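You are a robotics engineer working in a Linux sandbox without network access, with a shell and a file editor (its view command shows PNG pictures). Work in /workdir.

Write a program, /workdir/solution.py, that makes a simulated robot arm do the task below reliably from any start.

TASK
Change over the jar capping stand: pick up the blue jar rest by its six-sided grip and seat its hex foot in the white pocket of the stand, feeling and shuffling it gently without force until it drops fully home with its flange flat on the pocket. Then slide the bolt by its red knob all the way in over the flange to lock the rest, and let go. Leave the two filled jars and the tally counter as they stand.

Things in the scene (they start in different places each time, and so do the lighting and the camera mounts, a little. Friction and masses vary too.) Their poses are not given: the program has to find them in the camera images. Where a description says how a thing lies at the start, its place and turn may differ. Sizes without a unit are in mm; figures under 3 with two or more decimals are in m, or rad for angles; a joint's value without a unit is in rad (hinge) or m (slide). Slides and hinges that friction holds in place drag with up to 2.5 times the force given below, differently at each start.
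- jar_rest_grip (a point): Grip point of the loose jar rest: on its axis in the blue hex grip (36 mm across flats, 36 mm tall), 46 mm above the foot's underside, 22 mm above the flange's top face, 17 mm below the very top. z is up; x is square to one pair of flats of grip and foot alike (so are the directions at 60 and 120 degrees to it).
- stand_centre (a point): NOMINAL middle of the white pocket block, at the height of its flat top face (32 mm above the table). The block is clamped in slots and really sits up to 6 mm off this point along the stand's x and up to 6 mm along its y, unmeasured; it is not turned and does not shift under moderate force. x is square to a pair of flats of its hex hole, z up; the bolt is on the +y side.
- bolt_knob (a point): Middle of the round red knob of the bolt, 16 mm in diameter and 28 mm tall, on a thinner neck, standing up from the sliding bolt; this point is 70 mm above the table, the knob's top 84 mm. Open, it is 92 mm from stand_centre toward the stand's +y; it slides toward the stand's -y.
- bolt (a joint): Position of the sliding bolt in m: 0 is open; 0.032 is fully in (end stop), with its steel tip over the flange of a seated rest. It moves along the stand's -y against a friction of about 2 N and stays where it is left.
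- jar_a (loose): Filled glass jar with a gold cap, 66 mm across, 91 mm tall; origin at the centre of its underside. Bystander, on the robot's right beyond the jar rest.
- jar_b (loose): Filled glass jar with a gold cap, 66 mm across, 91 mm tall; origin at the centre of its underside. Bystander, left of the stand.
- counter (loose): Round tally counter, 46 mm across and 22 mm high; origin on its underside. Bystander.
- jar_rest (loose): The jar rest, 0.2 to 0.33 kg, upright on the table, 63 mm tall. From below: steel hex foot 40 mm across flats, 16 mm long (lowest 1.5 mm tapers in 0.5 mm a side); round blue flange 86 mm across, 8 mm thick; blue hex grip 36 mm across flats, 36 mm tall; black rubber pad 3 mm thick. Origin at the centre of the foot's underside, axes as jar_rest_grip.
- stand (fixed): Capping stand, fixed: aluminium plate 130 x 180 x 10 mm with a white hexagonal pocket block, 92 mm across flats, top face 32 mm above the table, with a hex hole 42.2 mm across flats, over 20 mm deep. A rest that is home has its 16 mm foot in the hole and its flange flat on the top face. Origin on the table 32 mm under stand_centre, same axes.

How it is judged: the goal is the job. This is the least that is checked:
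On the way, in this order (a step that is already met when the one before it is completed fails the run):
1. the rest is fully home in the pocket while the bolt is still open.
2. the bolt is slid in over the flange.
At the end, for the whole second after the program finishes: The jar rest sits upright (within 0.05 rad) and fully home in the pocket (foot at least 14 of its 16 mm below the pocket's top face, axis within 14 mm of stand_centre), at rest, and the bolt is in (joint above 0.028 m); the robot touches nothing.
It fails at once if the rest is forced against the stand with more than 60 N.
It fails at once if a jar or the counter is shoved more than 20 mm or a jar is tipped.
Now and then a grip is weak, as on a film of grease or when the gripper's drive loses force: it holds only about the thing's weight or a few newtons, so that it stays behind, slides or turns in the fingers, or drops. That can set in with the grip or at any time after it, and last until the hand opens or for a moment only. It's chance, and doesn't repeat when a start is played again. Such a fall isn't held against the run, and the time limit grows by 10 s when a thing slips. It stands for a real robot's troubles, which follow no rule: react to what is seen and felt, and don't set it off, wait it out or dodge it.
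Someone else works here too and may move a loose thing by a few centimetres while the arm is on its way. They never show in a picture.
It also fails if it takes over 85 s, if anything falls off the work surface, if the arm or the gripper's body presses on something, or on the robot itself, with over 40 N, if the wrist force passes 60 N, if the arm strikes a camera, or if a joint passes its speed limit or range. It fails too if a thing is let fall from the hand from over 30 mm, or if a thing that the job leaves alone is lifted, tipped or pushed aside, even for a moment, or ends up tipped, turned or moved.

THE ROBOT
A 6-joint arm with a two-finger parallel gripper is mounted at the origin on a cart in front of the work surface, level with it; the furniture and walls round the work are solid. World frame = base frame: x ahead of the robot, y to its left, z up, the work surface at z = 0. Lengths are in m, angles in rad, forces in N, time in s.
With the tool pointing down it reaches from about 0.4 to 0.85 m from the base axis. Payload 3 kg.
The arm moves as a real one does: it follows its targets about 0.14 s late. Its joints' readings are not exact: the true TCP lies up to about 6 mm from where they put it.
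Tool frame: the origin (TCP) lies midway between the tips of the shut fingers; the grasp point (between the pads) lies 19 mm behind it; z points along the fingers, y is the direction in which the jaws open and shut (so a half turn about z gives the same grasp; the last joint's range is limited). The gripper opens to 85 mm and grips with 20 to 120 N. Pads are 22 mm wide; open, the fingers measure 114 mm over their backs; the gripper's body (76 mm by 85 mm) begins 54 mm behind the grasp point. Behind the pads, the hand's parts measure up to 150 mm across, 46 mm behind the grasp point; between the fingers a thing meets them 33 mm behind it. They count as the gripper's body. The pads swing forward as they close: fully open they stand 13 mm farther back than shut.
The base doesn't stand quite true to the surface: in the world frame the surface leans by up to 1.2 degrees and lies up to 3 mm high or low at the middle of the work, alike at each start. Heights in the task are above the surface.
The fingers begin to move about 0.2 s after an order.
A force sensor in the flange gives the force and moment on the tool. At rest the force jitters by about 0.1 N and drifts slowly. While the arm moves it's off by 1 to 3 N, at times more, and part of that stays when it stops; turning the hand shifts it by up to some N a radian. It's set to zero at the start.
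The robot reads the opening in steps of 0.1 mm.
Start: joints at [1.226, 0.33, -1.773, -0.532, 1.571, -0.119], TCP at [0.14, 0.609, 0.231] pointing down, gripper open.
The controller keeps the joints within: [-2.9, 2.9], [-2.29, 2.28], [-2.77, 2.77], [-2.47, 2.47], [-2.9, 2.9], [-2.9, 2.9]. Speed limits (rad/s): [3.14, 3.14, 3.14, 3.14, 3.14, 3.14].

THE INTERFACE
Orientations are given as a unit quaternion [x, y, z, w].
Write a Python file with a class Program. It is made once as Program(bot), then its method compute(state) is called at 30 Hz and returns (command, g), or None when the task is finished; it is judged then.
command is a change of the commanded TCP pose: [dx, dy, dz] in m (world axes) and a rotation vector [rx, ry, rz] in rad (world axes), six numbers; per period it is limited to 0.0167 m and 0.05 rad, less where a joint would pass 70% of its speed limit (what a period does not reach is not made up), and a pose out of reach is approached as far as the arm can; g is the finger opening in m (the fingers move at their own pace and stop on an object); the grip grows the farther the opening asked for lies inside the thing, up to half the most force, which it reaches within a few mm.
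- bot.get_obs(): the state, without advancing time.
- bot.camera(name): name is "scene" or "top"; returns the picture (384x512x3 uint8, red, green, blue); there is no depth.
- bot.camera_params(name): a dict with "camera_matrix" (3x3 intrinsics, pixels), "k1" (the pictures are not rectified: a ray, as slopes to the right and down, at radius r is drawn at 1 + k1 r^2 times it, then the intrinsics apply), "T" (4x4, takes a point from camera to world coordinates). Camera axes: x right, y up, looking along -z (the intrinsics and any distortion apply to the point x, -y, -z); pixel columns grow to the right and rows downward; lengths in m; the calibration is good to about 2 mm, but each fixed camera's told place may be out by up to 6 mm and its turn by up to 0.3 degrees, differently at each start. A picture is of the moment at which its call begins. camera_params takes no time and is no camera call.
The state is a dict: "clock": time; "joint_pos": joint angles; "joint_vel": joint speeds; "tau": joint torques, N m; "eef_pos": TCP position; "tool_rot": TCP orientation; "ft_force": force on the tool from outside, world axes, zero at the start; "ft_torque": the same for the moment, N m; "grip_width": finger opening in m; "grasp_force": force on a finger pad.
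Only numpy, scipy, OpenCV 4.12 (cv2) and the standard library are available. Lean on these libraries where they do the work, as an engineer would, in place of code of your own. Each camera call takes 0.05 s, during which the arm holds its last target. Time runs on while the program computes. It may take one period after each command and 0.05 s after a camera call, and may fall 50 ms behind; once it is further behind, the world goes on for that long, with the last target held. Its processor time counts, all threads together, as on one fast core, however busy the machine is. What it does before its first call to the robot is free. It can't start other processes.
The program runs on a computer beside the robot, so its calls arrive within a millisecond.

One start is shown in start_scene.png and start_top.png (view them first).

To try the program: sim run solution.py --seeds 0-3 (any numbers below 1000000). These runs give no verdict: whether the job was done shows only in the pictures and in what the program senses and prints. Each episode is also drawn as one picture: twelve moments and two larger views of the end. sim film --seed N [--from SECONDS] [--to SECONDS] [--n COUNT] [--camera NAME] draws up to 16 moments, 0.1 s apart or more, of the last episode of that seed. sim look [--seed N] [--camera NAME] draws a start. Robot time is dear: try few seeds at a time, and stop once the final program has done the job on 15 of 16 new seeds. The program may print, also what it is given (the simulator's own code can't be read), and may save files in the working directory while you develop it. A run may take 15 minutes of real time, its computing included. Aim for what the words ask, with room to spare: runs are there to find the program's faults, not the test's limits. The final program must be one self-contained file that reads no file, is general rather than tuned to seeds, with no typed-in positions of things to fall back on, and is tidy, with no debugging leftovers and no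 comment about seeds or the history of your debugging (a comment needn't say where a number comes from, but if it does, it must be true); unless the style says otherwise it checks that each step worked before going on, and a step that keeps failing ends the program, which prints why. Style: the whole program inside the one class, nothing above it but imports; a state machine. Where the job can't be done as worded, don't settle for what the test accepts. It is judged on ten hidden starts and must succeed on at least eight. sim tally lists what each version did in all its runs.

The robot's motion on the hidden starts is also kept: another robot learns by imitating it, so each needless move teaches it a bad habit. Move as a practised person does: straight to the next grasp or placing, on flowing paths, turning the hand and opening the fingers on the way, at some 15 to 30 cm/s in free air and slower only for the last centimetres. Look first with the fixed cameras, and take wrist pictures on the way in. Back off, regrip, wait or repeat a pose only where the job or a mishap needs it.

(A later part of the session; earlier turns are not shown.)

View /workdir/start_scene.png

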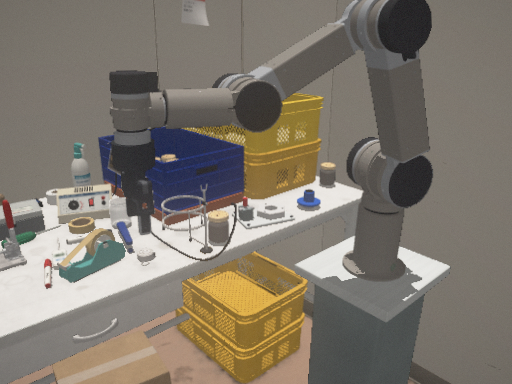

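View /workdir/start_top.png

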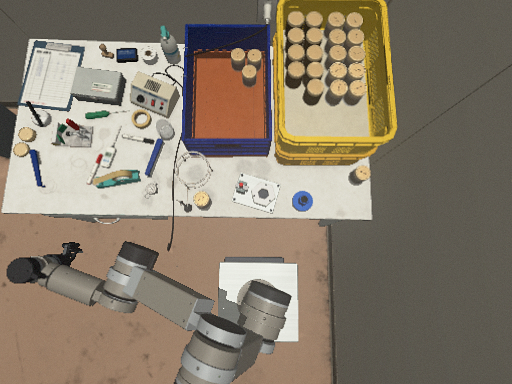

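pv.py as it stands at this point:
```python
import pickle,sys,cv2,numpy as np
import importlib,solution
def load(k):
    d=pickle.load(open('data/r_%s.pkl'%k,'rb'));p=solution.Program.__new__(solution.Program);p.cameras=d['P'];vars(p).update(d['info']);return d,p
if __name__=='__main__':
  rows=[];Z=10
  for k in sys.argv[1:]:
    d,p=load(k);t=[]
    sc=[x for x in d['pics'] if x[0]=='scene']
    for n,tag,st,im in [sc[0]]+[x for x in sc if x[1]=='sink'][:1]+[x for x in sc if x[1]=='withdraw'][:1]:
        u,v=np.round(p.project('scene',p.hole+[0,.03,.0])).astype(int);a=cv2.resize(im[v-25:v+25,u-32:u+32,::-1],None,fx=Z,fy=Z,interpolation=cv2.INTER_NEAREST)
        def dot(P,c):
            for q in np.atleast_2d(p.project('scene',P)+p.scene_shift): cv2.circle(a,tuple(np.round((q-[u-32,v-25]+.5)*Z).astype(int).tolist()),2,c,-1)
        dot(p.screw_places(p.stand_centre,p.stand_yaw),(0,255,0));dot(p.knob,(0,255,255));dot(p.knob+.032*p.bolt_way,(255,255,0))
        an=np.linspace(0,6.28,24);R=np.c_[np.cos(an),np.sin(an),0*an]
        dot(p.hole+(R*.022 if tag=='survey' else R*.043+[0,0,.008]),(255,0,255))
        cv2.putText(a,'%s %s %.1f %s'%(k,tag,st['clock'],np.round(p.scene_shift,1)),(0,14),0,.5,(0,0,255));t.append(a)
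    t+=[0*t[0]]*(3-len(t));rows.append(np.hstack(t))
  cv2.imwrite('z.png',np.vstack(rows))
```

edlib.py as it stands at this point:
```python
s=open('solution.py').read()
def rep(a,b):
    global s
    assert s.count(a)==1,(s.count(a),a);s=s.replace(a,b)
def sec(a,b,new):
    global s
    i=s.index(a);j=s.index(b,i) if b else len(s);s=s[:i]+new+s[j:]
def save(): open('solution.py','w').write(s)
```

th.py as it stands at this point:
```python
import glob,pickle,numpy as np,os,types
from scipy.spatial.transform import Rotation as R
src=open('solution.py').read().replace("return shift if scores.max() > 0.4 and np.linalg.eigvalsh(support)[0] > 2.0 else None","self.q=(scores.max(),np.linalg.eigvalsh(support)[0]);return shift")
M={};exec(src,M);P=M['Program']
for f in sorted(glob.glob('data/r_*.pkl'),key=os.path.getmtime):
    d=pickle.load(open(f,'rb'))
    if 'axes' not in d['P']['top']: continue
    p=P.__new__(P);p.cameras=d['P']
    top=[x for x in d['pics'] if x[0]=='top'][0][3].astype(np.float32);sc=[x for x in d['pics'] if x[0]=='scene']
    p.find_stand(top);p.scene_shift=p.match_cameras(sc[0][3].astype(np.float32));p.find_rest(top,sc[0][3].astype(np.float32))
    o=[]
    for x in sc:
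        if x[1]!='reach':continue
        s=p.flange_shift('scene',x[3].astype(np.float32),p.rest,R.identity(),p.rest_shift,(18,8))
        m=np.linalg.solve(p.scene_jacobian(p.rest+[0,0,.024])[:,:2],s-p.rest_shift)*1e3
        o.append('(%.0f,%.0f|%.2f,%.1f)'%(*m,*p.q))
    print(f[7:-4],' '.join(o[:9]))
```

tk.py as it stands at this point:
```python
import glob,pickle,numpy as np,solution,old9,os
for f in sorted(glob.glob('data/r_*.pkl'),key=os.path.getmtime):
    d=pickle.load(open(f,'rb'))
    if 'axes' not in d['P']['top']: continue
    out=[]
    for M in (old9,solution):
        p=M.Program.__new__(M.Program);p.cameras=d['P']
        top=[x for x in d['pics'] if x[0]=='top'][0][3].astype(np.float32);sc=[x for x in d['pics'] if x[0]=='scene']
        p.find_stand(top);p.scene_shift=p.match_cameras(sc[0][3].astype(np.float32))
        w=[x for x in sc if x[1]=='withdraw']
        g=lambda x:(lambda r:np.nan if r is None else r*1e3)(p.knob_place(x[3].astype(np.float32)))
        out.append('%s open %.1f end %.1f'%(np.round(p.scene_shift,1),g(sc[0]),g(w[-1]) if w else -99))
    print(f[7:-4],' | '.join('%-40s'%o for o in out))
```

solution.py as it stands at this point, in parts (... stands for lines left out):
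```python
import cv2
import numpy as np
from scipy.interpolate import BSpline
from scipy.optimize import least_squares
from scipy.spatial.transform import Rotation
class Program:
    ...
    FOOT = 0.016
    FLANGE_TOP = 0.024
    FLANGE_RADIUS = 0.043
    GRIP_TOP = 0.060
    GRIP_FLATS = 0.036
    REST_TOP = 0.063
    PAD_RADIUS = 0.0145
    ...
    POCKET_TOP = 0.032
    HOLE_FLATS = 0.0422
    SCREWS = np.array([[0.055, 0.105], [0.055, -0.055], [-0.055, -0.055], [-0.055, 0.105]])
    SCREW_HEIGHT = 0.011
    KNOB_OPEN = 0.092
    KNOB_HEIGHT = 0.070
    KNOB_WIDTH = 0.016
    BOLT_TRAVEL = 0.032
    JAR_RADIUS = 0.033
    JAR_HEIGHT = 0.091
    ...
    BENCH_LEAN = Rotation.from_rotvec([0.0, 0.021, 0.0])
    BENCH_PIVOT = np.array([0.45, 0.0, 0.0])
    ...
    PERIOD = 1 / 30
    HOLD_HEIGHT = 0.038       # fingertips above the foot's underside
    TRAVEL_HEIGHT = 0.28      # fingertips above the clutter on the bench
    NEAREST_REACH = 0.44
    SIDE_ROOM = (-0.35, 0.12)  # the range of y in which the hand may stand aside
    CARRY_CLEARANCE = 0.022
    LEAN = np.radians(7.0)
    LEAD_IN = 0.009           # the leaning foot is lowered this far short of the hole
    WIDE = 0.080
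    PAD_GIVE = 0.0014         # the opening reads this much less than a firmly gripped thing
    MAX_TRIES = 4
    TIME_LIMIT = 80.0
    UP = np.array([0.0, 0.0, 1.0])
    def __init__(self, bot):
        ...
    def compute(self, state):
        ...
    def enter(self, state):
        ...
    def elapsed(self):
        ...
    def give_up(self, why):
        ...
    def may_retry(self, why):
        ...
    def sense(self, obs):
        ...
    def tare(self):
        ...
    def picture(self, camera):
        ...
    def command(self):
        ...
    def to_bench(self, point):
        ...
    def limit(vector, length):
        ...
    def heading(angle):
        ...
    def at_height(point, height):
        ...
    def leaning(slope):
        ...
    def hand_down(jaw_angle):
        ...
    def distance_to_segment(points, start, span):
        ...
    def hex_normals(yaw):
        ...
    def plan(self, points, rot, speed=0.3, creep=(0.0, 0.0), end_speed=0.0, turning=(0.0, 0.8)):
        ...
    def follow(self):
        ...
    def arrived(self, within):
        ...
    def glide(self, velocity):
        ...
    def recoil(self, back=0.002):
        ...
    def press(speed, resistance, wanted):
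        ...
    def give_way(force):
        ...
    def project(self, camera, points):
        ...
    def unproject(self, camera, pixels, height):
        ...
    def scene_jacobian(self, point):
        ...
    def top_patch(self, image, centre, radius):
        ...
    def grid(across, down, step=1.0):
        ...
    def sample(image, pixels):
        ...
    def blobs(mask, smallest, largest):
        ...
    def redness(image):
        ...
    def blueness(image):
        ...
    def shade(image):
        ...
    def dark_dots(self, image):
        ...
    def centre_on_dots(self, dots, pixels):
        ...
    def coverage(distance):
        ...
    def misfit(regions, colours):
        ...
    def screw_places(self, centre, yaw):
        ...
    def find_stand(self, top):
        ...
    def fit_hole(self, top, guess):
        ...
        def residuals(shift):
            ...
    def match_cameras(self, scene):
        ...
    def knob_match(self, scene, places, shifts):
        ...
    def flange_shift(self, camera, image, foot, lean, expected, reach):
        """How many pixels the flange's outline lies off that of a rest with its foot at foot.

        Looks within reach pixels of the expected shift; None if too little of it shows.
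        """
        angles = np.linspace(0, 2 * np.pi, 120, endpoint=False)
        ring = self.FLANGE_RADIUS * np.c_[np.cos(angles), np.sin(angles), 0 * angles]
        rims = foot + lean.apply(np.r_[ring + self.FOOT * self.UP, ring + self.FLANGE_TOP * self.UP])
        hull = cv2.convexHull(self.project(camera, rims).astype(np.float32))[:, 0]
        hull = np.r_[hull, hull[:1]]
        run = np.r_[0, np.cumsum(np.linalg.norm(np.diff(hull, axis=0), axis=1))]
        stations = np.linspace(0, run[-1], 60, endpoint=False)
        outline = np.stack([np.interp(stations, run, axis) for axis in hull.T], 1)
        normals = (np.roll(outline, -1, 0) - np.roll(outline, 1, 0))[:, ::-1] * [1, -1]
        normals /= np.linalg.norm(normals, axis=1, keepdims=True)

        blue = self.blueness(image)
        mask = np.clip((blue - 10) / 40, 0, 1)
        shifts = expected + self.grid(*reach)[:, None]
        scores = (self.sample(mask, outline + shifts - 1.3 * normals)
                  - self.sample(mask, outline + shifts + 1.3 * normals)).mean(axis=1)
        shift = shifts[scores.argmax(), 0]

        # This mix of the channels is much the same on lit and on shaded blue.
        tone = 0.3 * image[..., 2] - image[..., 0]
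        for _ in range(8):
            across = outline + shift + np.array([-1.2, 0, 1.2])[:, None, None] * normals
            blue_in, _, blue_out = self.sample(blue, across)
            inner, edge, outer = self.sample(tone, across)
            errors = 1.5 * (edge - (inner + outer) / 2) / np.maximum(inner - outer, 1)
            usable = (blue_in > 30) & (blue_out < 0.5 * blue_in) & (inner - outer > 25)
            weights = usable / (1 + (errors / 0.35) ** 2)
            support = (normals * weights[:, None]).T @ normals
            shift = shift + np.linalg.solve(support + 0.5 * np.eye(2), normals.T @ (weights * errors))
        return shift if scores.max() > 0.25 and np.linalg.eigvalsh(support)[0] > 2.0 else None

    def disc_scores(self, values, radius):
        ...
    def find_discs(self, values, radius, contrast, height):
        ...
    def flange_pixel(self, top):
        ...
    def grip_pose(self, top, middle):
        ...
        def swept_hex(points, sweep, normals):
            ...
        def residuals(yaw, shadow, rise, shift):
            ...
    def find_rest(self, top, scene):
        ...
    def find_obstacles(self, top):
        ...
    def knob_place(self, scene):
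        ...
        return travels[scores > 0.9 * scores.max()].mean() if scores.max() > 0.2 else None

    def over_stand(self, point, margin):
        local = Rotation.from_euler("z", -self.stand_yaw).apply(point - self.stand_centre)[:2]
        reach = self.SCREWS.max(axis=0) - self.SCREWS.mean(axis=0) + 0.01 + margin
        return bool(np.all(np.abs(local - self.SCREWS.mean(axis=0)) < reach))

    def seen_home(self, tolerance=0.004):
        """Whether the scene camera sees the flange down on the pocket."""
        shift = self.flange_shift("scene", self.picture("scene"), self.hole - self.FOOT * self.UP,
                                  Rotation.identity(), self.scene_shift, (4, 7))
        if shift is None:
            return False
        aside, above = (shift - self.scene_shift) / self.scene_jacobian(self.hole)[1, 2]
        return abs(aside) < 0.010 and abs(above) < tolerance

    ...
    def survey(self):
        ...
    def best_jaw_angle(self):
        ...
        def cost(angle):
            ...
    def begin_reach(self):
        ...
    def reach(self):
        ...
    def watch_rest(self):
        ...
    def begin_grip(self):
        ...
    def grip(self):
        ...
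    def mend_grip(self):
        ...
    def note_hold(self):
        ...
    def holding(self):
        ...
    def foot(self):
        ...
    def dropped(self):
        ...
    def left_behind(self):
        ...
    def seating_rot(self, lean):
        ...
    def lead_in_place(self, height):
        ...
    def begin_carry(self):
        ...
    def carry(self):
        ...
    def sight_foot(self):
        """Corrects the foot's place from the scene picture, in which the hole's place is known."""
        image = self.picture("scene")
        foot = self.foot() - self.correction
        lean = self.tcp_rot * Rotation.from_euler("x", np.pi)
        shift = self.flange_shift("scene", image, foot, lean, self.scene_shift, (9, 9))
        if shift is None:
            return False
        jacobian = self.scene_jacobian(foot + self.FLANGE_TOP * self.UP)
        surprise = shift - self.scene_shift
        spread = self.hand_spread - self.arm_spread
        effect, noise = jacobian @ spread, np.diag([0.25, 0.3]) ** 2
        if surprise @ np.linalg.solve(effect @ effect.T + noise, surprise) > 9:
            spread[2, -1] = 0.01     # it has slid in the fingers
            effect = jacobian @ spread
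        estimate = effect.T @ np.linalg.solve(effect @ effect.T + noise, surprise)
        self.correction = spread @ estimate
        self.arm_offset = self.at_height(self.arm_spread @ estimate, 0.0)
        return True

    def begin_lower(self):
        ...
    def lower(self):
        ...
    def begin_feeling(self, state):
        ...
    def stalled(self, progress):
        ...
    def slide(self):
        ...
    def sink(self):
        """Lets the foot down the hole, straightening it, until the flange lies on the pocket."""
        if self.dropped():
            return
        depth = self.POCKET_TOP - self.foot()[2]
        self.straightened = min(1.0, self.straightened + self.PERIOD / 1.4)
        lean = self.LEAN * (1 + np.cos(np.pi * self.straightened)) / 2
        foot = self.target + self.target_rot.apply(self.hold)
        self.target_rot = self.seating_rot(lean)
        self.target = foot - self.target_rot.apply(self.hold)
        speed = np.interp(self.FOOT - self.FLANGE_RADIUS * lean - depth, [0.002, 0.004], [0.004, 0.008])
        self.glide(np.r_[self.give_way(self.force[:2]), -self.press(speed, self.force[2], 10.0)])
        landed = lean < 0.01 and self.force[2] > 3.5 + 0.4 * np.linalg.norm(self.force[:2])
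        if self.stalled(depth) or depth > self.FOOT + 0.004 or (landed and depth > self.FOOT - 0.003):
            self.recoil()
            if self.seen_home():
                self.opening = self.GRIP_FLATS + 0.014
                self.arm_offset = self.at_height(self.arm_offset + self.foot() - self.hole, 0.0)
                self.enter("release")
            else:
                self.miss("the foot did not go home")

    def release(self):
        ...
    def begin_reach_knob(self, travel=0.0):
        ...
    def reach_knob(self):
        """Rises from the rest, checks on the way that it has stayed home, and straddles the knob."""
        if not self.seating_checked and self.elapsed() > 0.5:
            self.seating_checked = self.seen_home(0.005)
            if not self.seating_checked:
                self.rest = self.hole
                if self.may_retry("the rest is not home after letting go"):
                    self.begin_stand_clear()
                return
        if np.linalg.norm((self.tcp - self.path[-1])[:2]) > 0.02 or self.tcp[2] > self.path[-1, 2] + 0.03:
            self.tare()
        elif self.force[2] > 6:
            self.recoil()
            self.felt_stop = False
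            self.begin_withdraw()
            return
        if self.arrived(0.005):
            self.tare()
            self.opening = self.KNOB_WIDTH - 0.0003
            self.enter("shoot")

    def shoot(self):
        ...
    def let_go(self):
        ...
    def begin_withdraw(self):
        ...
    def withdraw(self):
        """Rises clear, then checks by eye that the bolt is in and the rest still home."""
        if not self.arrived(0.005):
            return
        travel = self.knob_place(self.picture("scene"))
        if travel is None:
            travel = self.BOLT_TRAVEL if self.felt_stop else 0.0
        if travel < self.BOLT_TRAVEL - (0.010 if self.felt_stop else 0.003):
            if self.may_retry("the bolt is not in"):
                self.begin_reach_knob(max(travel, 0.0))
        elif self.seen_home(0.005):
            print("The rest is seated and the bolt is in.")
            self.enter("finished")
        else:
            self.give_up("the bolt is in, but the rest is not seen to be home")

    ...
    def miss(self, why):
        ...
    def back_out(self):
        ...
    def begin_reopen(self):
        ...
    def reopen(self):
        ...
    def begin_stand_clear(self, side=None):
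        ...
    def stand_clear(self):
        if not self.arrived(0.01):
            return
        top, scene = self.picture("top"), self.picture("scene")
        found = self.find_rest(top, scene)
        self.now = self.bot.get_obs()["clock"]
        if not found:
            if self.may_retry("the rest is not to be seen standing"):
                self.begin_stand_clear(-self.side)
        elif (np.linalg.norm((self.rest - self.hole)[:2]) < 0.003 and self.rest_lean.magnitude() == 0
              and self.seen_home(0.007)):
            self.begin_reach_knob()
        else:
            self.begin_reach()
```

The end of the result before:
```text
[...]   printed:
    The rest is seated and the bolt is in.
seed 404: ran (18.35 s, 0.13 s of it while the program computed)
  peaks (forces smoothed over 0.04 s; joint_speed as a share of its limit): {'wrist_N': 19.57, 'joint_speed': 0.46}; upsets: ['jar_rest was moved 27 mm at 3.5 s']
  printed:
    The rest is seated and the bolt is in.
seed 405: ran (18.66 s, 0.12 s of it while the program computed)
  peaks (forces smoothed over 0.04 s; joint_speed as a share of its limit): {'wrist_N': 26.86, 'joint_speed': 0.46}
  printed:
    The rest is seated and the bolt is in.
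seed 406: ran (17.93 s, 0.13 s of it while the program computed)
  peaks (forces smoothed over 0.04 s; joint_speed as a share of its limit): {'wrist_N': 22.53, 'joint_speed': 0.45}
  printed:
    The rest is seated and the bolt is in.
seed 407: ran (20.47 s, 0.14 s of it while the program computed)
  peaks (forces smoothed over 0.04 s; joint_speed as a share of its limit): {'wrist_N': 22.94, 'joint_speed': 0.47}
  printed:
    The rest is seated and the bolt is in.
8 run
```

```bash
cd /workdir && cat solution.py dbg.txt > dev.py; sim run dev.py --seeds 402 | tee o.txt; k=$(grep -o '^ *[0-9]\{6\} survey' o.txt | awk '{print $1}'); python3 pv.py $k
```

View /workdir/z.png

```text
seed 402: ran (19.79 s, 0.14 s of it while the program computed)
  peaks (forces smoothed over 0.04 s; joint_speed as a share of its limit): {'wrist_N': 18.76, 'joint_speed': 0.47}; upsets: ['jar_rest was moved 20 mm at 3.5 s']
  printed:
    seat err (slide,side,z) [ 0.2  2.3 -0.2] corr [ 0.9  5.3 -0.1] w 34.5
    bolt travel 29.7 w 15.8 sq 9
    Stopped: the bolt is in, but the rest is not seen to be home
    TRUTH bolt 31.4 rest [-0.2  0.5] scene 0.031500000000000035
    178542 survey 0.0 reach 0.2 reach 3.9 grip 5.2 carry 5.8 lower 7.4 slide 8.1 sink 9.9 [home [-0.5  0.3]] release 12.6 reach_knob 12.8 [home [0.6 0.3]] shoot 14.5 let_go 15.9 withdraw 16.2 [home None] finished 17.1 finished 17.1
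    {'grip': 9, 'lower': 1, 'slide': 10, 'sink': 21, 'release': 18, 'reach_knob': 9, 'shoot': 17, 'let_go': 20, 'withdraw': 2, 'finished': 2}
seed 402 drawn, picture: /workdir/pics/film_84_402.png
1 run
```

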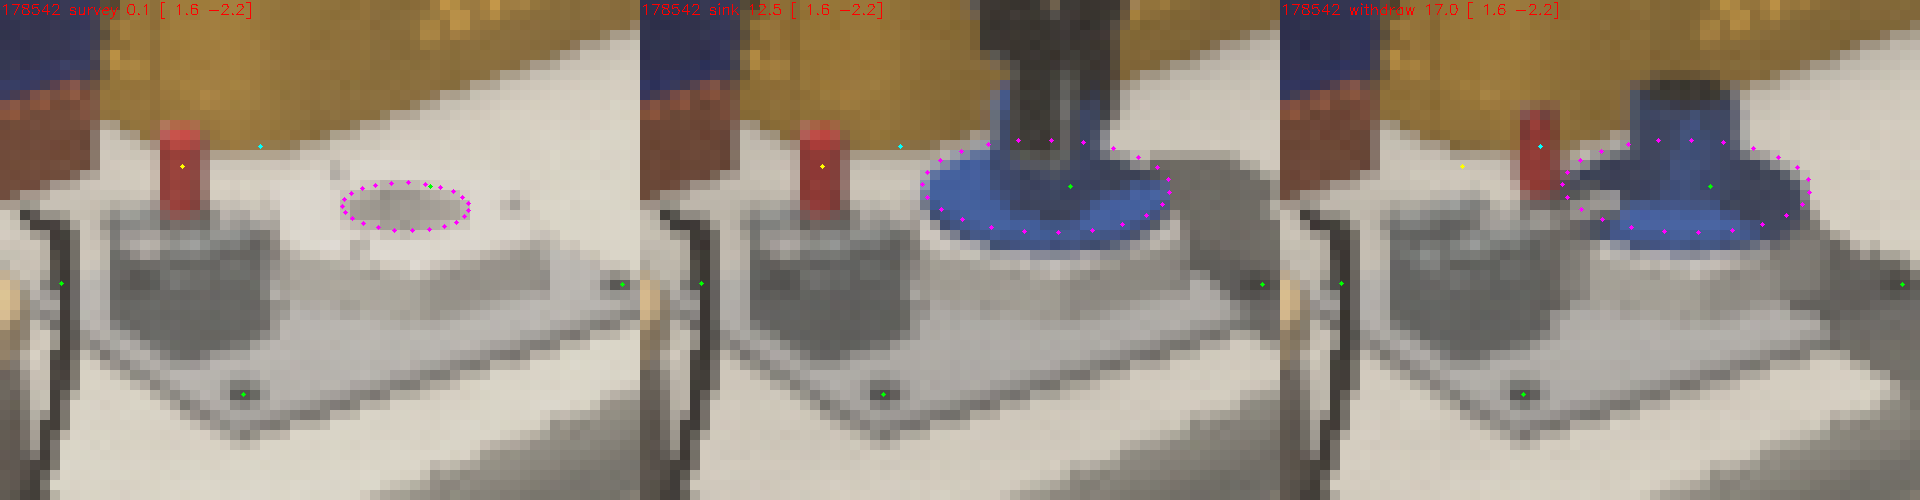

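```bash
cd /workdir && cat > ts.py <<'E'
import glob,pickle,numpy as np,os
from scipy.spatial.transform import Rotation as R
base=open('solution.py').read().replace("return shift if scores.max() > 0.25 and np.linalg.eigvalsh(support)[0] > 2.0 else None","self.q=(scores.max(),np.linalg.eigvalsh(support)[0]);return shift")
new=base.replace("(blue_in > 30)","(blue_in > 18)").replace("mask = np.clip((blue - 10) / 40, 0, 1)","mask = np.clip((blue - 8) / 25, 0, 1)")
new2=base.replace("(blue_in > 30)","(blue_in > 18)")
Ps=[]
for s in (base,new2,new):
    M={};exec(s,M);Ps.append(M['Program'])
for f in sorted(glob.glob('data/r_*.pkl'),key=os.path.getmtime):
    d=pickle.load(open(f,'rb'))
    if 'axes' not in d['P']['top']: continue
    for P in Ps:
        p=P.__new__(P);p.cameras=d['P']
        top=[x for x in d['pics'] if x[0]=='top'][0][3].astype(np.float32);sc=[x for x in d['pics'] if x[0]=='scene']
        p.find_stand(top);p.scene_shift=p.match_cameras(sc[0][3].astype(np.float32));p.find_rest(top,sc[0][3].astype(np.float32))
        o=[]
        for tag in('survey','sink','reach_knob','withdraw'):
            x=[x for x in sc if x[1]==tag]
            if not x: continue
            s=p.flange_shift('scene',x[-1][3].astype(np.float32),p.hole-[0,0,.016],R.identity(),p.scene_shift,(4,7))
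            o.append('%s(%4.1f,%4.1f|%.2f,%4.1f)'%(tag[:4],*((s-p.scene_shift)/p.scene_jacobian(p.hole)[1,2]*1e3),*p.q))
        for x in [x for x in sc if x[1]=='reach'][:9:3]:
            s=p.flange_shift('scene',x[3].astype(np.float32),p.rest,R.identity(),p.rest_shift,(18,8))
            o.append('(%.0f,%.0f|%.2f,%.1f)'%(*np.linalg.solve(p.scene_jacobian(p.rest+[0,0,.024])[:,:2],s-p.rest_shift)*1e3,*p.q))
        print(f[7:-4],' '.join(o))
    print()
E
python3 ts.py
```

```text
197836 surv(14.5,25.4|0.00, 0.0) sink(-2.2, 0.3|0.87, 9.8) reac(-1.7,-0.0|0.78,11.0) with(-0.3, 0.2|0.69, 7.4) (-14,24|0.78,11.0) (-14,24|0.76,10.7)
197836 surv(14.5,25.4|0.00, 0.0) sink(-2.2, 0.3|0.87, 9.8) reac(-1.7,-0.0|0.78,11.0) with(-0.3, 0.2|0.69, 7.6) (-14,24|0.78,11.0) (-14,24|0.76,10.7)
197836 surv(14.5,25.4|0.00, 0.0) sink(-2.4, 0.3|0.91,10.0) reac(-1.7,-0.0|0.81,11.0) with(-0.3, 0.2|0.71, 7.6) (-14,24|0.77,11.0) (-14,24|0.77,10.7)

196244 surv(14.5,25.5|0.00, 0.0) sink(-2.3, 0.7|0.77, 9.1) reac(-2.1, 0.6|0.78, 9.3) with(-2.1, 0.4|0.59, 5.4) (-1,0|0.72,10.3) (2,-4|0.76,9.0) (2,-5|0.71,10.7)
196244 surv(14.5,25.5|0.00, 0.0) sink(-1.9, 0.3|0.77,10.8) reac(-1.7, 0.3|0.78,10.6) with(-1.2,-0.0|0.59, 7.0) (-1,0|0.72,10.3) (2,-4|0.76,9.0) (2,-5|0.71,10.8)
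196244 surv(14.5,25.5|0.00, 0.0) sink(-1.9, 0.3|0.84,10.8) reac(-1.7, 0.3|0.82,10.6) with(-1.2,-0.0|0.69, 7.0) (-1,0|0.82,10.3) (2,-4|0.79,9.0) (2,-4|0.80,10.8)

195953 surv(14.5,25.3|0.00, 0.0) sink( 0.1, 0.2|0.76, 7.9) reac( 0.5,-0.7|0.76, 6.7) with( 3.1,-0.8|0.54, 6.1) (0,0|0.83,7.1) (15,77|0.05,0.0) (16,75|0.05,0.0)
195953 surv(14.5,25.3|0.00, 0.0) sink( 0.1, 0.2|0.76, 7.9) reac( 0.5,-0.7|0.76, 6.7) with( 3.1,-0.8|0.54, 6.1) (0,0|0.83,7.1) (17,73|0.05,0.2) (18,72|0.05,0.2)
195953 surv(14.5,25.3|0.00, 0.0) sink( 0.1, 0.2|0.80, 7.9) reac( 0.5,-0.7|0.78, 6.7) with( 3.1,-0.8|0.56, 6.1) (0,0|0.83,7.1) (17,73|0.04,0.2) (18,72|0.04,0.2)

182665 surv(14.6,25.5|0.00, 0.0) sink(-1.7, 0.9|0.84,10.3) reac(-1.6, 0.9|0.81,10.0) with(-0.2, 0.9|0.69, 7.4) (0,-0|0.80,9.4) (18,-11|0.79,9.7) (107,-19|0.00,0.0)
182665 surv(14.6,25.5|0.00, 0.0) sink(-1.7, 0.9|0.84,10.4) reac(-1.6, 0.9|0.81,10.0) with(-0.5, 0.8|0.69, 8.2) (0,-0|0.80,9.4) (18,-11|0.79,9.7) (107,-19|0.00,0.0)
182665 surv(14.6,25.5|0.00, 0.0) sink(-1.7, 0.9|0.85,10.4) reac(-1.6, 0.9|0.81,10.0) with(-0.5, 0.8|0.72, 8.2) (0,-0|0.80,9.4) (18,-11|0.79,9.7) (107,-19|0.00,0.0)

198091 surv(15.1,26.4|0.00, 0.0) sink(-0.7,-0.9|0.72, 9.9) reac( 0.2,-0.8|0.73, 9.4) with( 1.7,-0.7|0.70, 7.3)
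198091 surv(15.1,26.4|0.00, 0.0) sink(-0.7,-0.9|0.72, 9.9) reac( 0.2,-0.8|0.73, 9.4) with( 1.6,-0.6|0.70, 7.8)
198091 surv(15.1,26.4|0.00, 0.0) sink(-0.7,-0.9|0.82, 9.9) reac( 0.2,-0.8|0.82, 9.4) with( 1.6,-0.6|0.74, 7.8)

180762 surv(14.5,25.4|0.00, 0.0) sink(-2.8,-0.4|0.77,10.0) reac(-1.6,-0.5|0.74, 8.1) with(-0.7,-0.7|0.70, 7.1) (-0,0|0.81,9.9)
180762 surv(14.5,25.4|0.00, 0.0) sink(-2.8,-0.4|0.77,10.0) reac(-1.6,-0.5|0.74, 8.1) with(-0.7,-0.7|0.70, 7.0) (-0,0|0.81,9.9)
180762 surv(14.5,25.4|0.00, 0.0) sink(-2.9,-0.4|0.80,10.4) reac(-1.6,-0.5|0.75, 8.1) with(-0.7,-0.7|0.71, 7.0) (-0,0|0.83,9.9)

197223 surv(14.8,25.9|0.00, 0.0) sink(-0.3, 0.2|0.73,10.1) reac(-0.4, 0.3|0.74, 9.9) with( 0.5, 0.6|0.69, 7.0) (-0,0|0.82,8.1) (-1,1|0.74,8.4)
197223 surv(14.8,25.9|0.00, 0.0) sink(-0.3, 0.2|0.73,10.1) reac(-0.4, 0.3|0.74, 9.9) with( 0.4, 0.6|0.69, 7.0) (-0,0|0.82,8.1) (-1,1|0.74,8.4)
197223 surv(14.8,25.9|0.00, 0.0) sink(-0.3, 0.2|0.85,10.1) reac(-0.4, 0.3|0.83, 9.9) with( 0.4, 0.6|0.74, 7.0) (-0,0|0.83,8.1) (-1,1|0.82,8.4)

172968 surv(14.6,25.6|0.00, 0.0) sink(-0.8, 1.0|0.80, 8.3) reac(-0.3, 0.7|0.79, 9.0) with( 1.1, 0.6|0.71, 6.6) (-3,-1|0.54,5.2) (-5,2|0.50,5.1)
172968 surv(14.6,25.6|0.00, 0.0) sink(-0.8, 1.0|0.80, 8.3) reac(-0.3, 0.7|0.79, 9.0) with( 0.9, 0.7|0.71, 6.9) (-3,-1|0.54,5.3) (-5,2|0.50,5.1)
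172968 surv(-7.3,18.3|0.00, 0.0) sink(-0.8, 1.0|0.83, 8.3) reac(-0.3, 0.7|0.82, 9.0) with( 0.9, 0.7|0.74, 6.9) (-3,-1|0.55,5.3) (-5,2|0.52,5.1)

173440 surv(15.0,26.2|0.00, 0.0) sink(-0.6,-0.2|0.75,10.5) reac(-0.2,-0.2|0.79,10.0) with( 1.2,-0.2|0.69, 7.3) (-4,-22|0.21,4.4) (-3,-22|0.33,5.7) (-2,5|0.35,5.6)
173440 surv(15.0,26.2|0.00, 0.0) sink(-0.5,-0.2|0.75,10.5) reac(-0.2,-0.2|0.79,10.0) with( 1.0,-0.3|0.69, 7.9) (-4,-22|0.21,5.3) (-4,-20|0.33,6.0) (-2,5|0.35,5.5)
173440 surv(15.0,26.2|0.00, 0.0) sink(-0.5,-0.2|0.81,10.5) reac(-0.2,-0.2|0.82,10.0) with( 1.0,-0.3|0.72, 7.9) (-3,-25|0.23,5.3) (-3,-22|0.40,5.2) (-1,2|0.39,5.6)

166302 surv(14.5,25.3|0.00, 0.0) sink( 0.4,-1.0|0.65, 6.9) reac( 1.2,-1.0|0.64, 7.2) with( 1.2,-0.9|0.65, 7.2) (-2,-1|0.48,6.0)
166302 surv(14.5,25.3|0.00, 0.0) sink( 0.5,-1.1|0.65, 7.1) reac( 1.2,-1.0|0.64, 7.2) with( 1.2,-0.9|0.65, 7.2) (-2,-1|0.48,6.0)
166302 surv(14.5,25.3|0.00, 0.0) sink( 0.5,-1.1|0.74, 7.1) reac( 1.2,-1.0|0.70, 7.2) with( 1.2,-0.9|0.70, 7.2) (-2,-1|0.53,6.0)

174378 surv(10.9,25.3|0.00, 0.0) sink(-7.1, 0.4|0.57, 4.4) reac(-4.0, 0.0|0.61, 7.2) with(-3.1,-0.3|0.51, 7.4) (19,12|0.77,8.5) (19,12|0.76,8.5)
174378 surv(10.9,25.3|0.00, 0.0) sink(-4.3,-0.2|0.57, 7.8) reac(-4.1,-0.0|0.61, 7.2) with(-3.3,-0.2|0.51, 8.1) (19,12|0.77,8.5) (19,12|0.76,8.5)
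174378 surv(10.9,25.3|0.00, 0.0) sink(-4.3,-0.2|0.66, 7.8) reac(-4.1,-0.0|0.67, 7.2) with(-3.3,-0.2|0.58, 8.1) (19,12|0.81,8.5) (19,12|0.81,8.5)

186050 surv(-14.9,26.0|0.00, 0.0) sink( 0.5, 1.1|0.65, 6.8) reac( 0.4, 1.1|0.66, 6.9) with( 0.6, 1.1|0.65, 7.2) (-14,-35|0.40,5.8) (-14,-35|0.38,5.9) (-17,-30|0.39,5.8)
186050 surv(-14.9,26.0|0.00, 0.0) sink( 0.3, 1.1|0.65, 7.3) reac( 0.2, 1.1|0.66, 7.5) with( 0.6, 1.1|0.65, 7.2) (-14,-35|0.40,5.7) (-14,-35|0.38,5.9) (-17,-30|0.39,5.8)
186050 surv(-14.9,26.0|0.00, 0.0) sink( 0.3, 1.1|0.69, 7.3) reac( 0.2, 1.1|0.68, 7.5) with( 0.6, 1.1|0.67, 7.2) (-14,-35|0.40,5.7) (-14,-35|0.40,5.9) (-17,-30|0.40,5.8)

178542 surv(15.1,26.4|0.00, 0.0) sink(-0.5, 0.3|0.73, 9.0) reac( 0.6, 0.3|0.75, 9.7) with( 0.5, 0.6|0.40, 0.5) (3,19|0.63,5.8) (3,19|0.65,6.3)
178542 surv(15.1,26.4|0.00, 0.0) sink(-0.5, 0.3|0.73, 9.5) reac( 0.7, 0.2|0.75,10.0) with( 0.3, 0.3|0.40, 4.4) (4,20|0.63,11.0) (4,20|0.65,11.1)
178542 surv(15.1,26.4|0.00, 0.0) sink(-0.5, 0.3|0.76, 9.5) reac( 0.7, 0.2|0.78,10.0) with( 0.3, 0.3|0.51, 4.4) (4,20|0.74,11.0) (4,20|0.74,11.1)
```

```bash
cd /workdir && cat > ed10.py <<'E'
from edlib import *
rep("(blue_in > 30)","(blue_in > 18)")
rep('''    def seen_home(self, tolerance=0.004):
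        """Whether the scene camera sees the flange down on the pocket."""
''','''    def seen_home(self, tolerance, if_hidden):
        """Whether the scene camera sees the flange down on the pocket; if_hidden if it cannot tell."""
''')
rep('''        if shift is None:
            return False
        aside, above''','''        if shift is None:
            return if_hidden
        aside, above''')
rep('''        if self.stalled(depth) or depth > self.FOOT + 0.004 or (landed and depth > self.FOOT - 0.003):
            self.recoil()
            if self.seen_home():
''','''        felt_home = landed and self.FOOT - 0.003 < depth < self.FOOT + 0.004
        if felt_home or self.stalled(depth) or depth > self.FOOT + 0.004:
            self.recoil()
            if self.seen_home(0.004, if_hidden=felt_home):
''')
rep("self.seating_checked = self.seen_home(0.005)","self.seating_checked = self.seen_home(0.005, if_hidden=True)")
rep("elif self.seen_home(0.005):","elif self.seen_home(0.005, if_hidden=self.felt_stop):")
rep("self.seen_home(0.007))","self.seen_home(0.007, if_hidden=False))")
save()
E
python3 ed10.py; awk 'length>120' solution.py; grep -n seen_home solution.py; md5sum solution.py; sim run solution.py --seeds 500-507 | grep -v drawn
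```

```text
568:    def seen_home(self, tolerance, if_hidden):
859:            if self.seen_home(0.004, if_hidden=felt_home):
887:            self.seating_checked = self.seen_home(0.005, if_hidden=True)
940:        elif self.seen_home(0.005, if_hidden=self.felt_stop):
1004:              and self.seen_home(0.007, if_hidden=False)):
75ced77a30a843b974eb054f8a880901  solution.py
seed 500: ran (19.28 s, 0.13 s of it while the program computed)
  peaks (forces smoothed over 0.04 s; joint_speed as a share of its limit): {'wrist_N': 16.0, 'joint_speed': 0.46}; upsets: ['jar_rest was moved 22 mm at 3.8 s']
  printed:
    The rest is seated and the bolt is in.
seed 501: ran (18.71 s, 0.14 s of it while the program computed)
  peaks (forces smoothed over 0.04 s; joint_speed as a share of its limit): {'wrist_N': 18.93, 'joint_speed': 0.46}
  printed:
    The rest is seated and the bolt is in.
seed 502: ran (27.28 s, 0.22 s of it while the program computed)
  peaks (forces smoothed over 0.04 s; joint_speed as a share of its limit): {'wrist_N': 22.65, 'joint_speed': 0.46}; upsets: ['jar_rest was moved 20 mm at 3.8 s']
  printed:
    6.9 s: the fingers did not close on the flats; trying again
    The rest is seated and the bolt is in.
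seed 503: ran (17.87 s, 0.14 s of it while the program computed)
  peaks (forces smoothed over 0.04 s; joint_speed as a share of its limit): {'wrist_N': 19.45, 'joint_speed': 0.46}
  printed:
    The rest is seated and the bolt is in.
seed 504: ran (18.17 s, 0.13 s of it while the program computed)
  peaks (forces smoothed over 0.04 s; joint_speed as a share of its limit): {'wrist_N': 20.52, 'joint_speed': 0.46}
  printed:
    The rest is seated and the bolt is in.
seed 505: ran (18.17 s, 0.14 s of it while the program computed)
  peaks (forces smoothed over 0.04 s; joint_speed as a share of its limit): {'wrist_N': 23.68, 'joint_speed': 0.46}
  printed:
    The rest is seated and the bolt is in.
seed 506: ran (18.55 s, 0.13 s of it while the program computed)
  peaks (forces smoothed over 0.04 s; joint_speed as a share of its limit): {'wrist_N': 17.21, 'joint_speed': 0.46}; upsets: ['jar_rest was moved 34 mm at 3.3 s']
  printed:
    The rest is seated and the bolt is in.
seed 507: ran (18.36 s, 0.14 s of it while the program computed)
  peaks (forces smoothed over 0.04 s; joint_speed as a share of its limit): {'wrist_N': 20.76, 'joint_speed': 0.47}
  printed:
    The rest is seated and the bolt is in.
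8 run
```

```bash
cd /workdir && sim run solution.py --seeds 508-515
```

```text
seed 508: ran (18.32 s, 0.12 s of it while the program computed)
  peaks (forces smoothed over 0.04 s; joint_speed as a share of its limit): {'wrist_N': 19.63, 'joint_speed': 0.47}; upsets: ['jar_rest was moved 34 mm at 3.6 s']
  printed:
    The rest is seated and the bolt is in.
seed 509: ran (19.58 s, 0.15 s of it while the program computed)
  peaks (forces smoothed over 0.04 s; joint_speed as a share of its limit): {'wrist_N': 19.62, 'joint_speed': 0.46}
  printed:
    The rest is seated and the bolt is in.
seed 510: ran (18.59 s, 0.12 s of it while the program computed)
  peaks (forces smoothed over 0.04 s; joint_speed as a share of its limit): {'wrist_N': 20.84, 'joint_speed': 0.47}
  printed:
    The rest is seated and the bolt is in.
seed 511: ran (19.04 s, 0.14 s of it while the program computed)
  peaks (forces smoothed over 0.04 s; joint_speed as a share of its limit): {'wrist_N': 19.54, 'joint_speed': 0.45}
  printed:
    The rest is seated and the bolt is in.
seed 512: ran (19.61 s, 0.12 s of it while the program computed)
  peaks (forces smoothed over 0.04 s; joint_speed as a share of its limit): {'wrist_N': 14.83, 'joint_speed': 0.46}
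  printed:
    The rest is seated and the bolt is in.
seed 513: ran (18.57 s, 0.12 s of it while the program computed)
  peaks (forces smoothed over 0.04 s; joint_speed as a share of its limit): {'wrist_N': 21.36, 'joint_speed': 0.46}; upsets: ['jar_rest was moved 31 mm at 3.3 s']
  printed:
    The rest is seated and the bolt is in.
seed 514: ran (19.29 s, 0.12 s of it while the program computed)
  peaks (forces smoothed over 0.04 s; joint_speed as a share of its limit): {'wrist_N': 20.89, 'joint_speed': 0.46}
  printed:
    The rest is seated and the bolt is in.
seed 515: ran (18.9 s, 0.13 s of it while the program computed)
  peaks (forces smoothed over 0.04 s; joint_speed as a share of its limit): {'wrist_N': 21.07, 'joint_speed': 0.45}
  printed:
    The rest is seated and the bolt is in.
seed 508 drawn, picture: /workdir/pics/film_100_508.png
seed 509 drawn, picture: /workdir/pics/film_100_509.png
seed 510 drawn, picture: /workdir/pics/film_100_510.png
seed 511 drawn, picture: /workdir/pics/film_100_511.png
seed 512 drawn, picture: /workdir/pics/film_100_512.png
seed 513 drawn, picture: /workdir/pics/film_100_513.png
seed 514 drawn, picture: /workdir/pics/film_100_514.png
seed 515 drawn, picture: /workdir/pics/film_100_515.png
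8 run
```

```bash
cd /workdir && python3 - <<'E'
import cv2,glob,numpy as np,os
t=[]
for s in range(500,516):
    im=cv2.imread(max(glob.glob('pics/film_*_%d.png'%s),key=os.path.getmtime))
    a=cv2.resize(im[850:975,810:1010],None,fx=2.3,fy=2.3,interpolation=cv2.INTER_CUBIC);cv2.putText(a,str(s),(2,18),0,.7,(0,255,255),2);t.append(a)
cv2.imwrite('z.png',np.vstack([np.hstack(t[i:i+4]) for i in range(0,16,4)]))
E
ls pics/film_*_502.png; sim tally | tail -8; grep -n -i "seed\|debug\|print(" solution.py; python3 -m pyflakes solution.py 2>&1 | head
```

View /workdir/z.png

```text
pics/film_92_502.png
version 10, solution.py: 8 runs, on seeds 200-207; peak wrist force 36 N, highest fall 0 mm, largest shift of a thing to be left alone 0 mm
version 11, dev.py: 1 runs, on seeds 205; peak wrist force 62 N, highest fall 0 mm, largest shift of a thing to be left alone 0 mm
version 12, dev.py: 3 runs, on seeds 205,301,304; peak wrist force 25 N, highest fall 0 mm, largest shift of a thing to be left alone 0 mm
version 13, solution.py: 8 runs, on seeds 300-307; peak wrist force 24 N, highest fall 0 mm, largest shift of a thing to be left alone 0 mm
version 14, dev.py: 1 runs, on seeds 302; peak wrist force 24 N, highest fall 0 mm, largest shift of a thing to be left alone 0 mm
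version 15, solution.py: 8 runs, on seeds 400-407; peak wrist force 27 N, highest fall 0 mm, largest shift of a thing to be left alone 0 mm
version 16, dev.py: 1 runs, on seeds 402; peak wrist force 19 N, highest fall 0 mm, largest shift of a thing to be left alone 0 mm
version 17, solution.py as it stands: 16 runs, on seeds 500-515; peak wrist force 24 N, highest fall 0 mm, largest shift of a thing to be left alone 0 mm
102:        print("Stopped: " + why)
111:        print("%.1f s: %s; trying again" % (self.now, why))
941:            print("The rest is seated and the bolt is in.")
```

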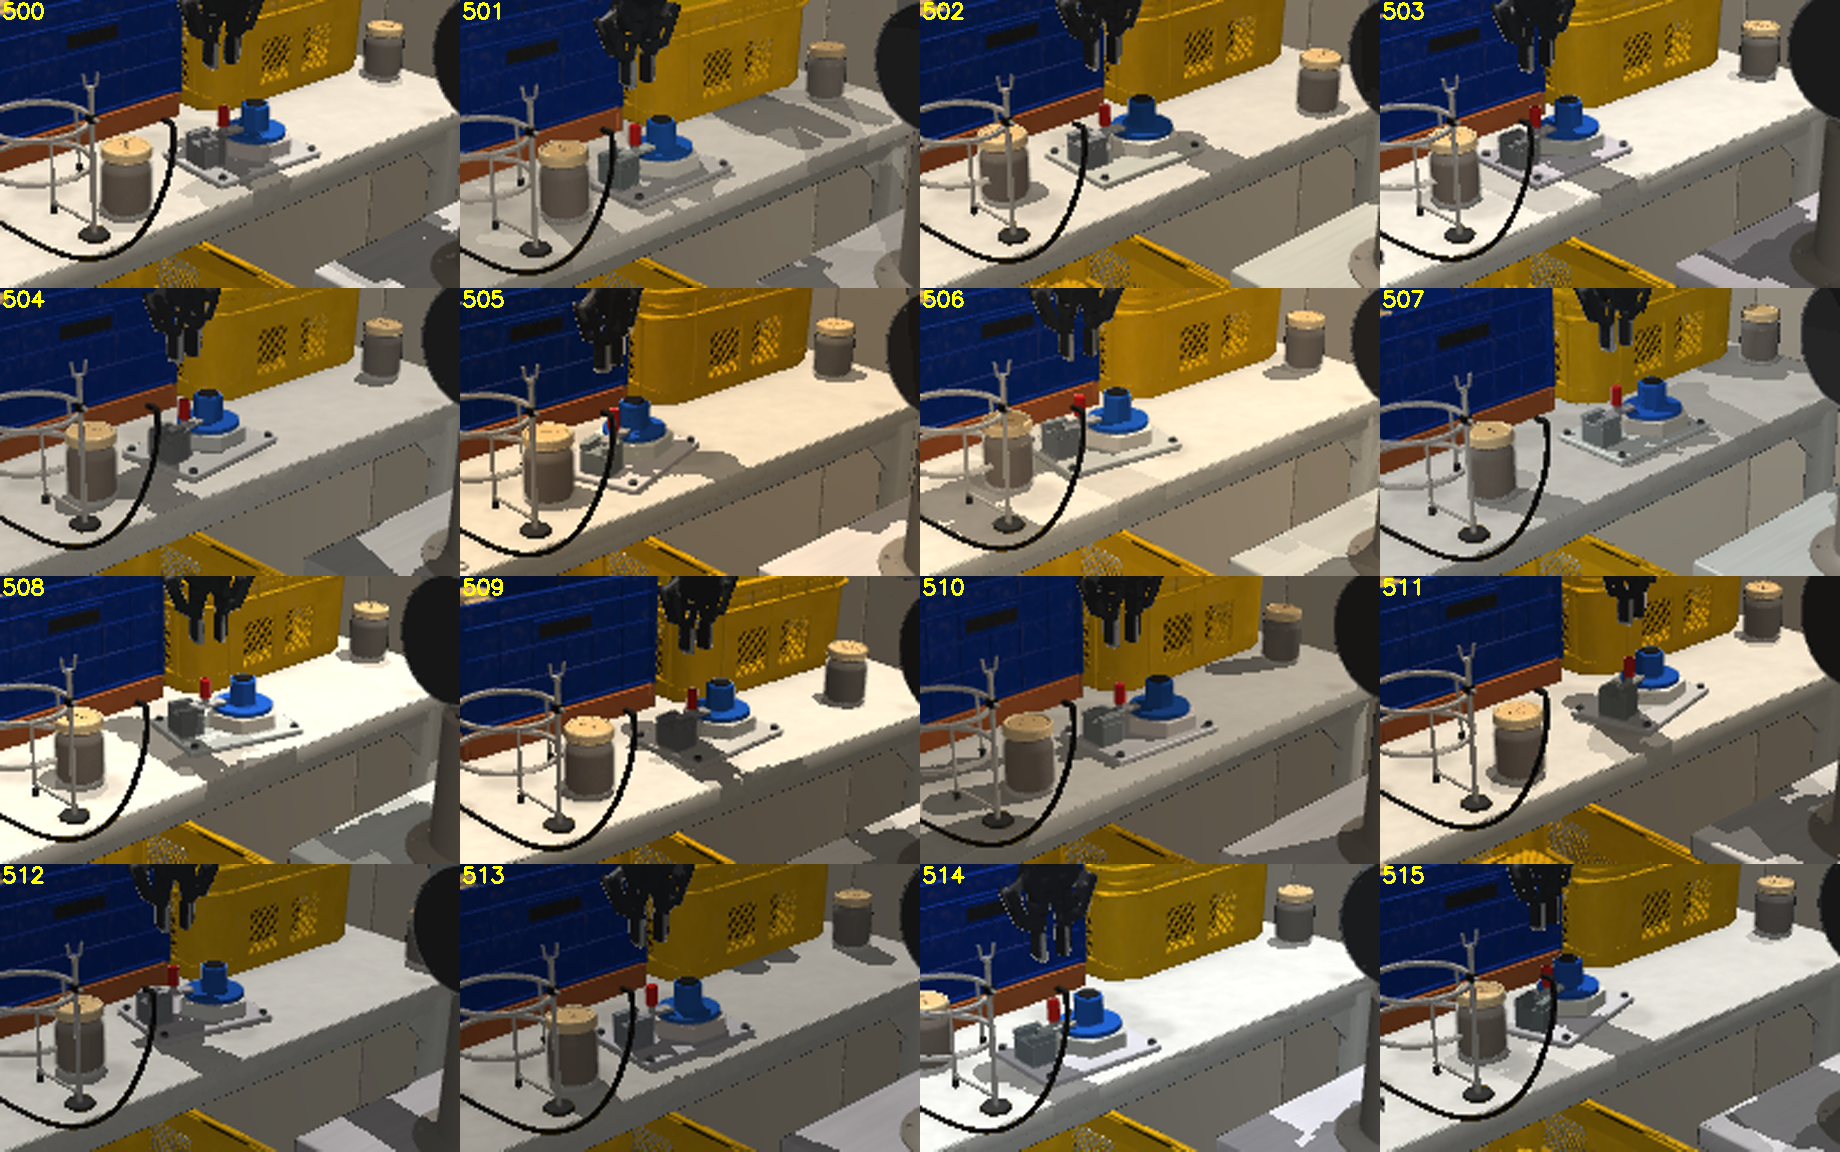

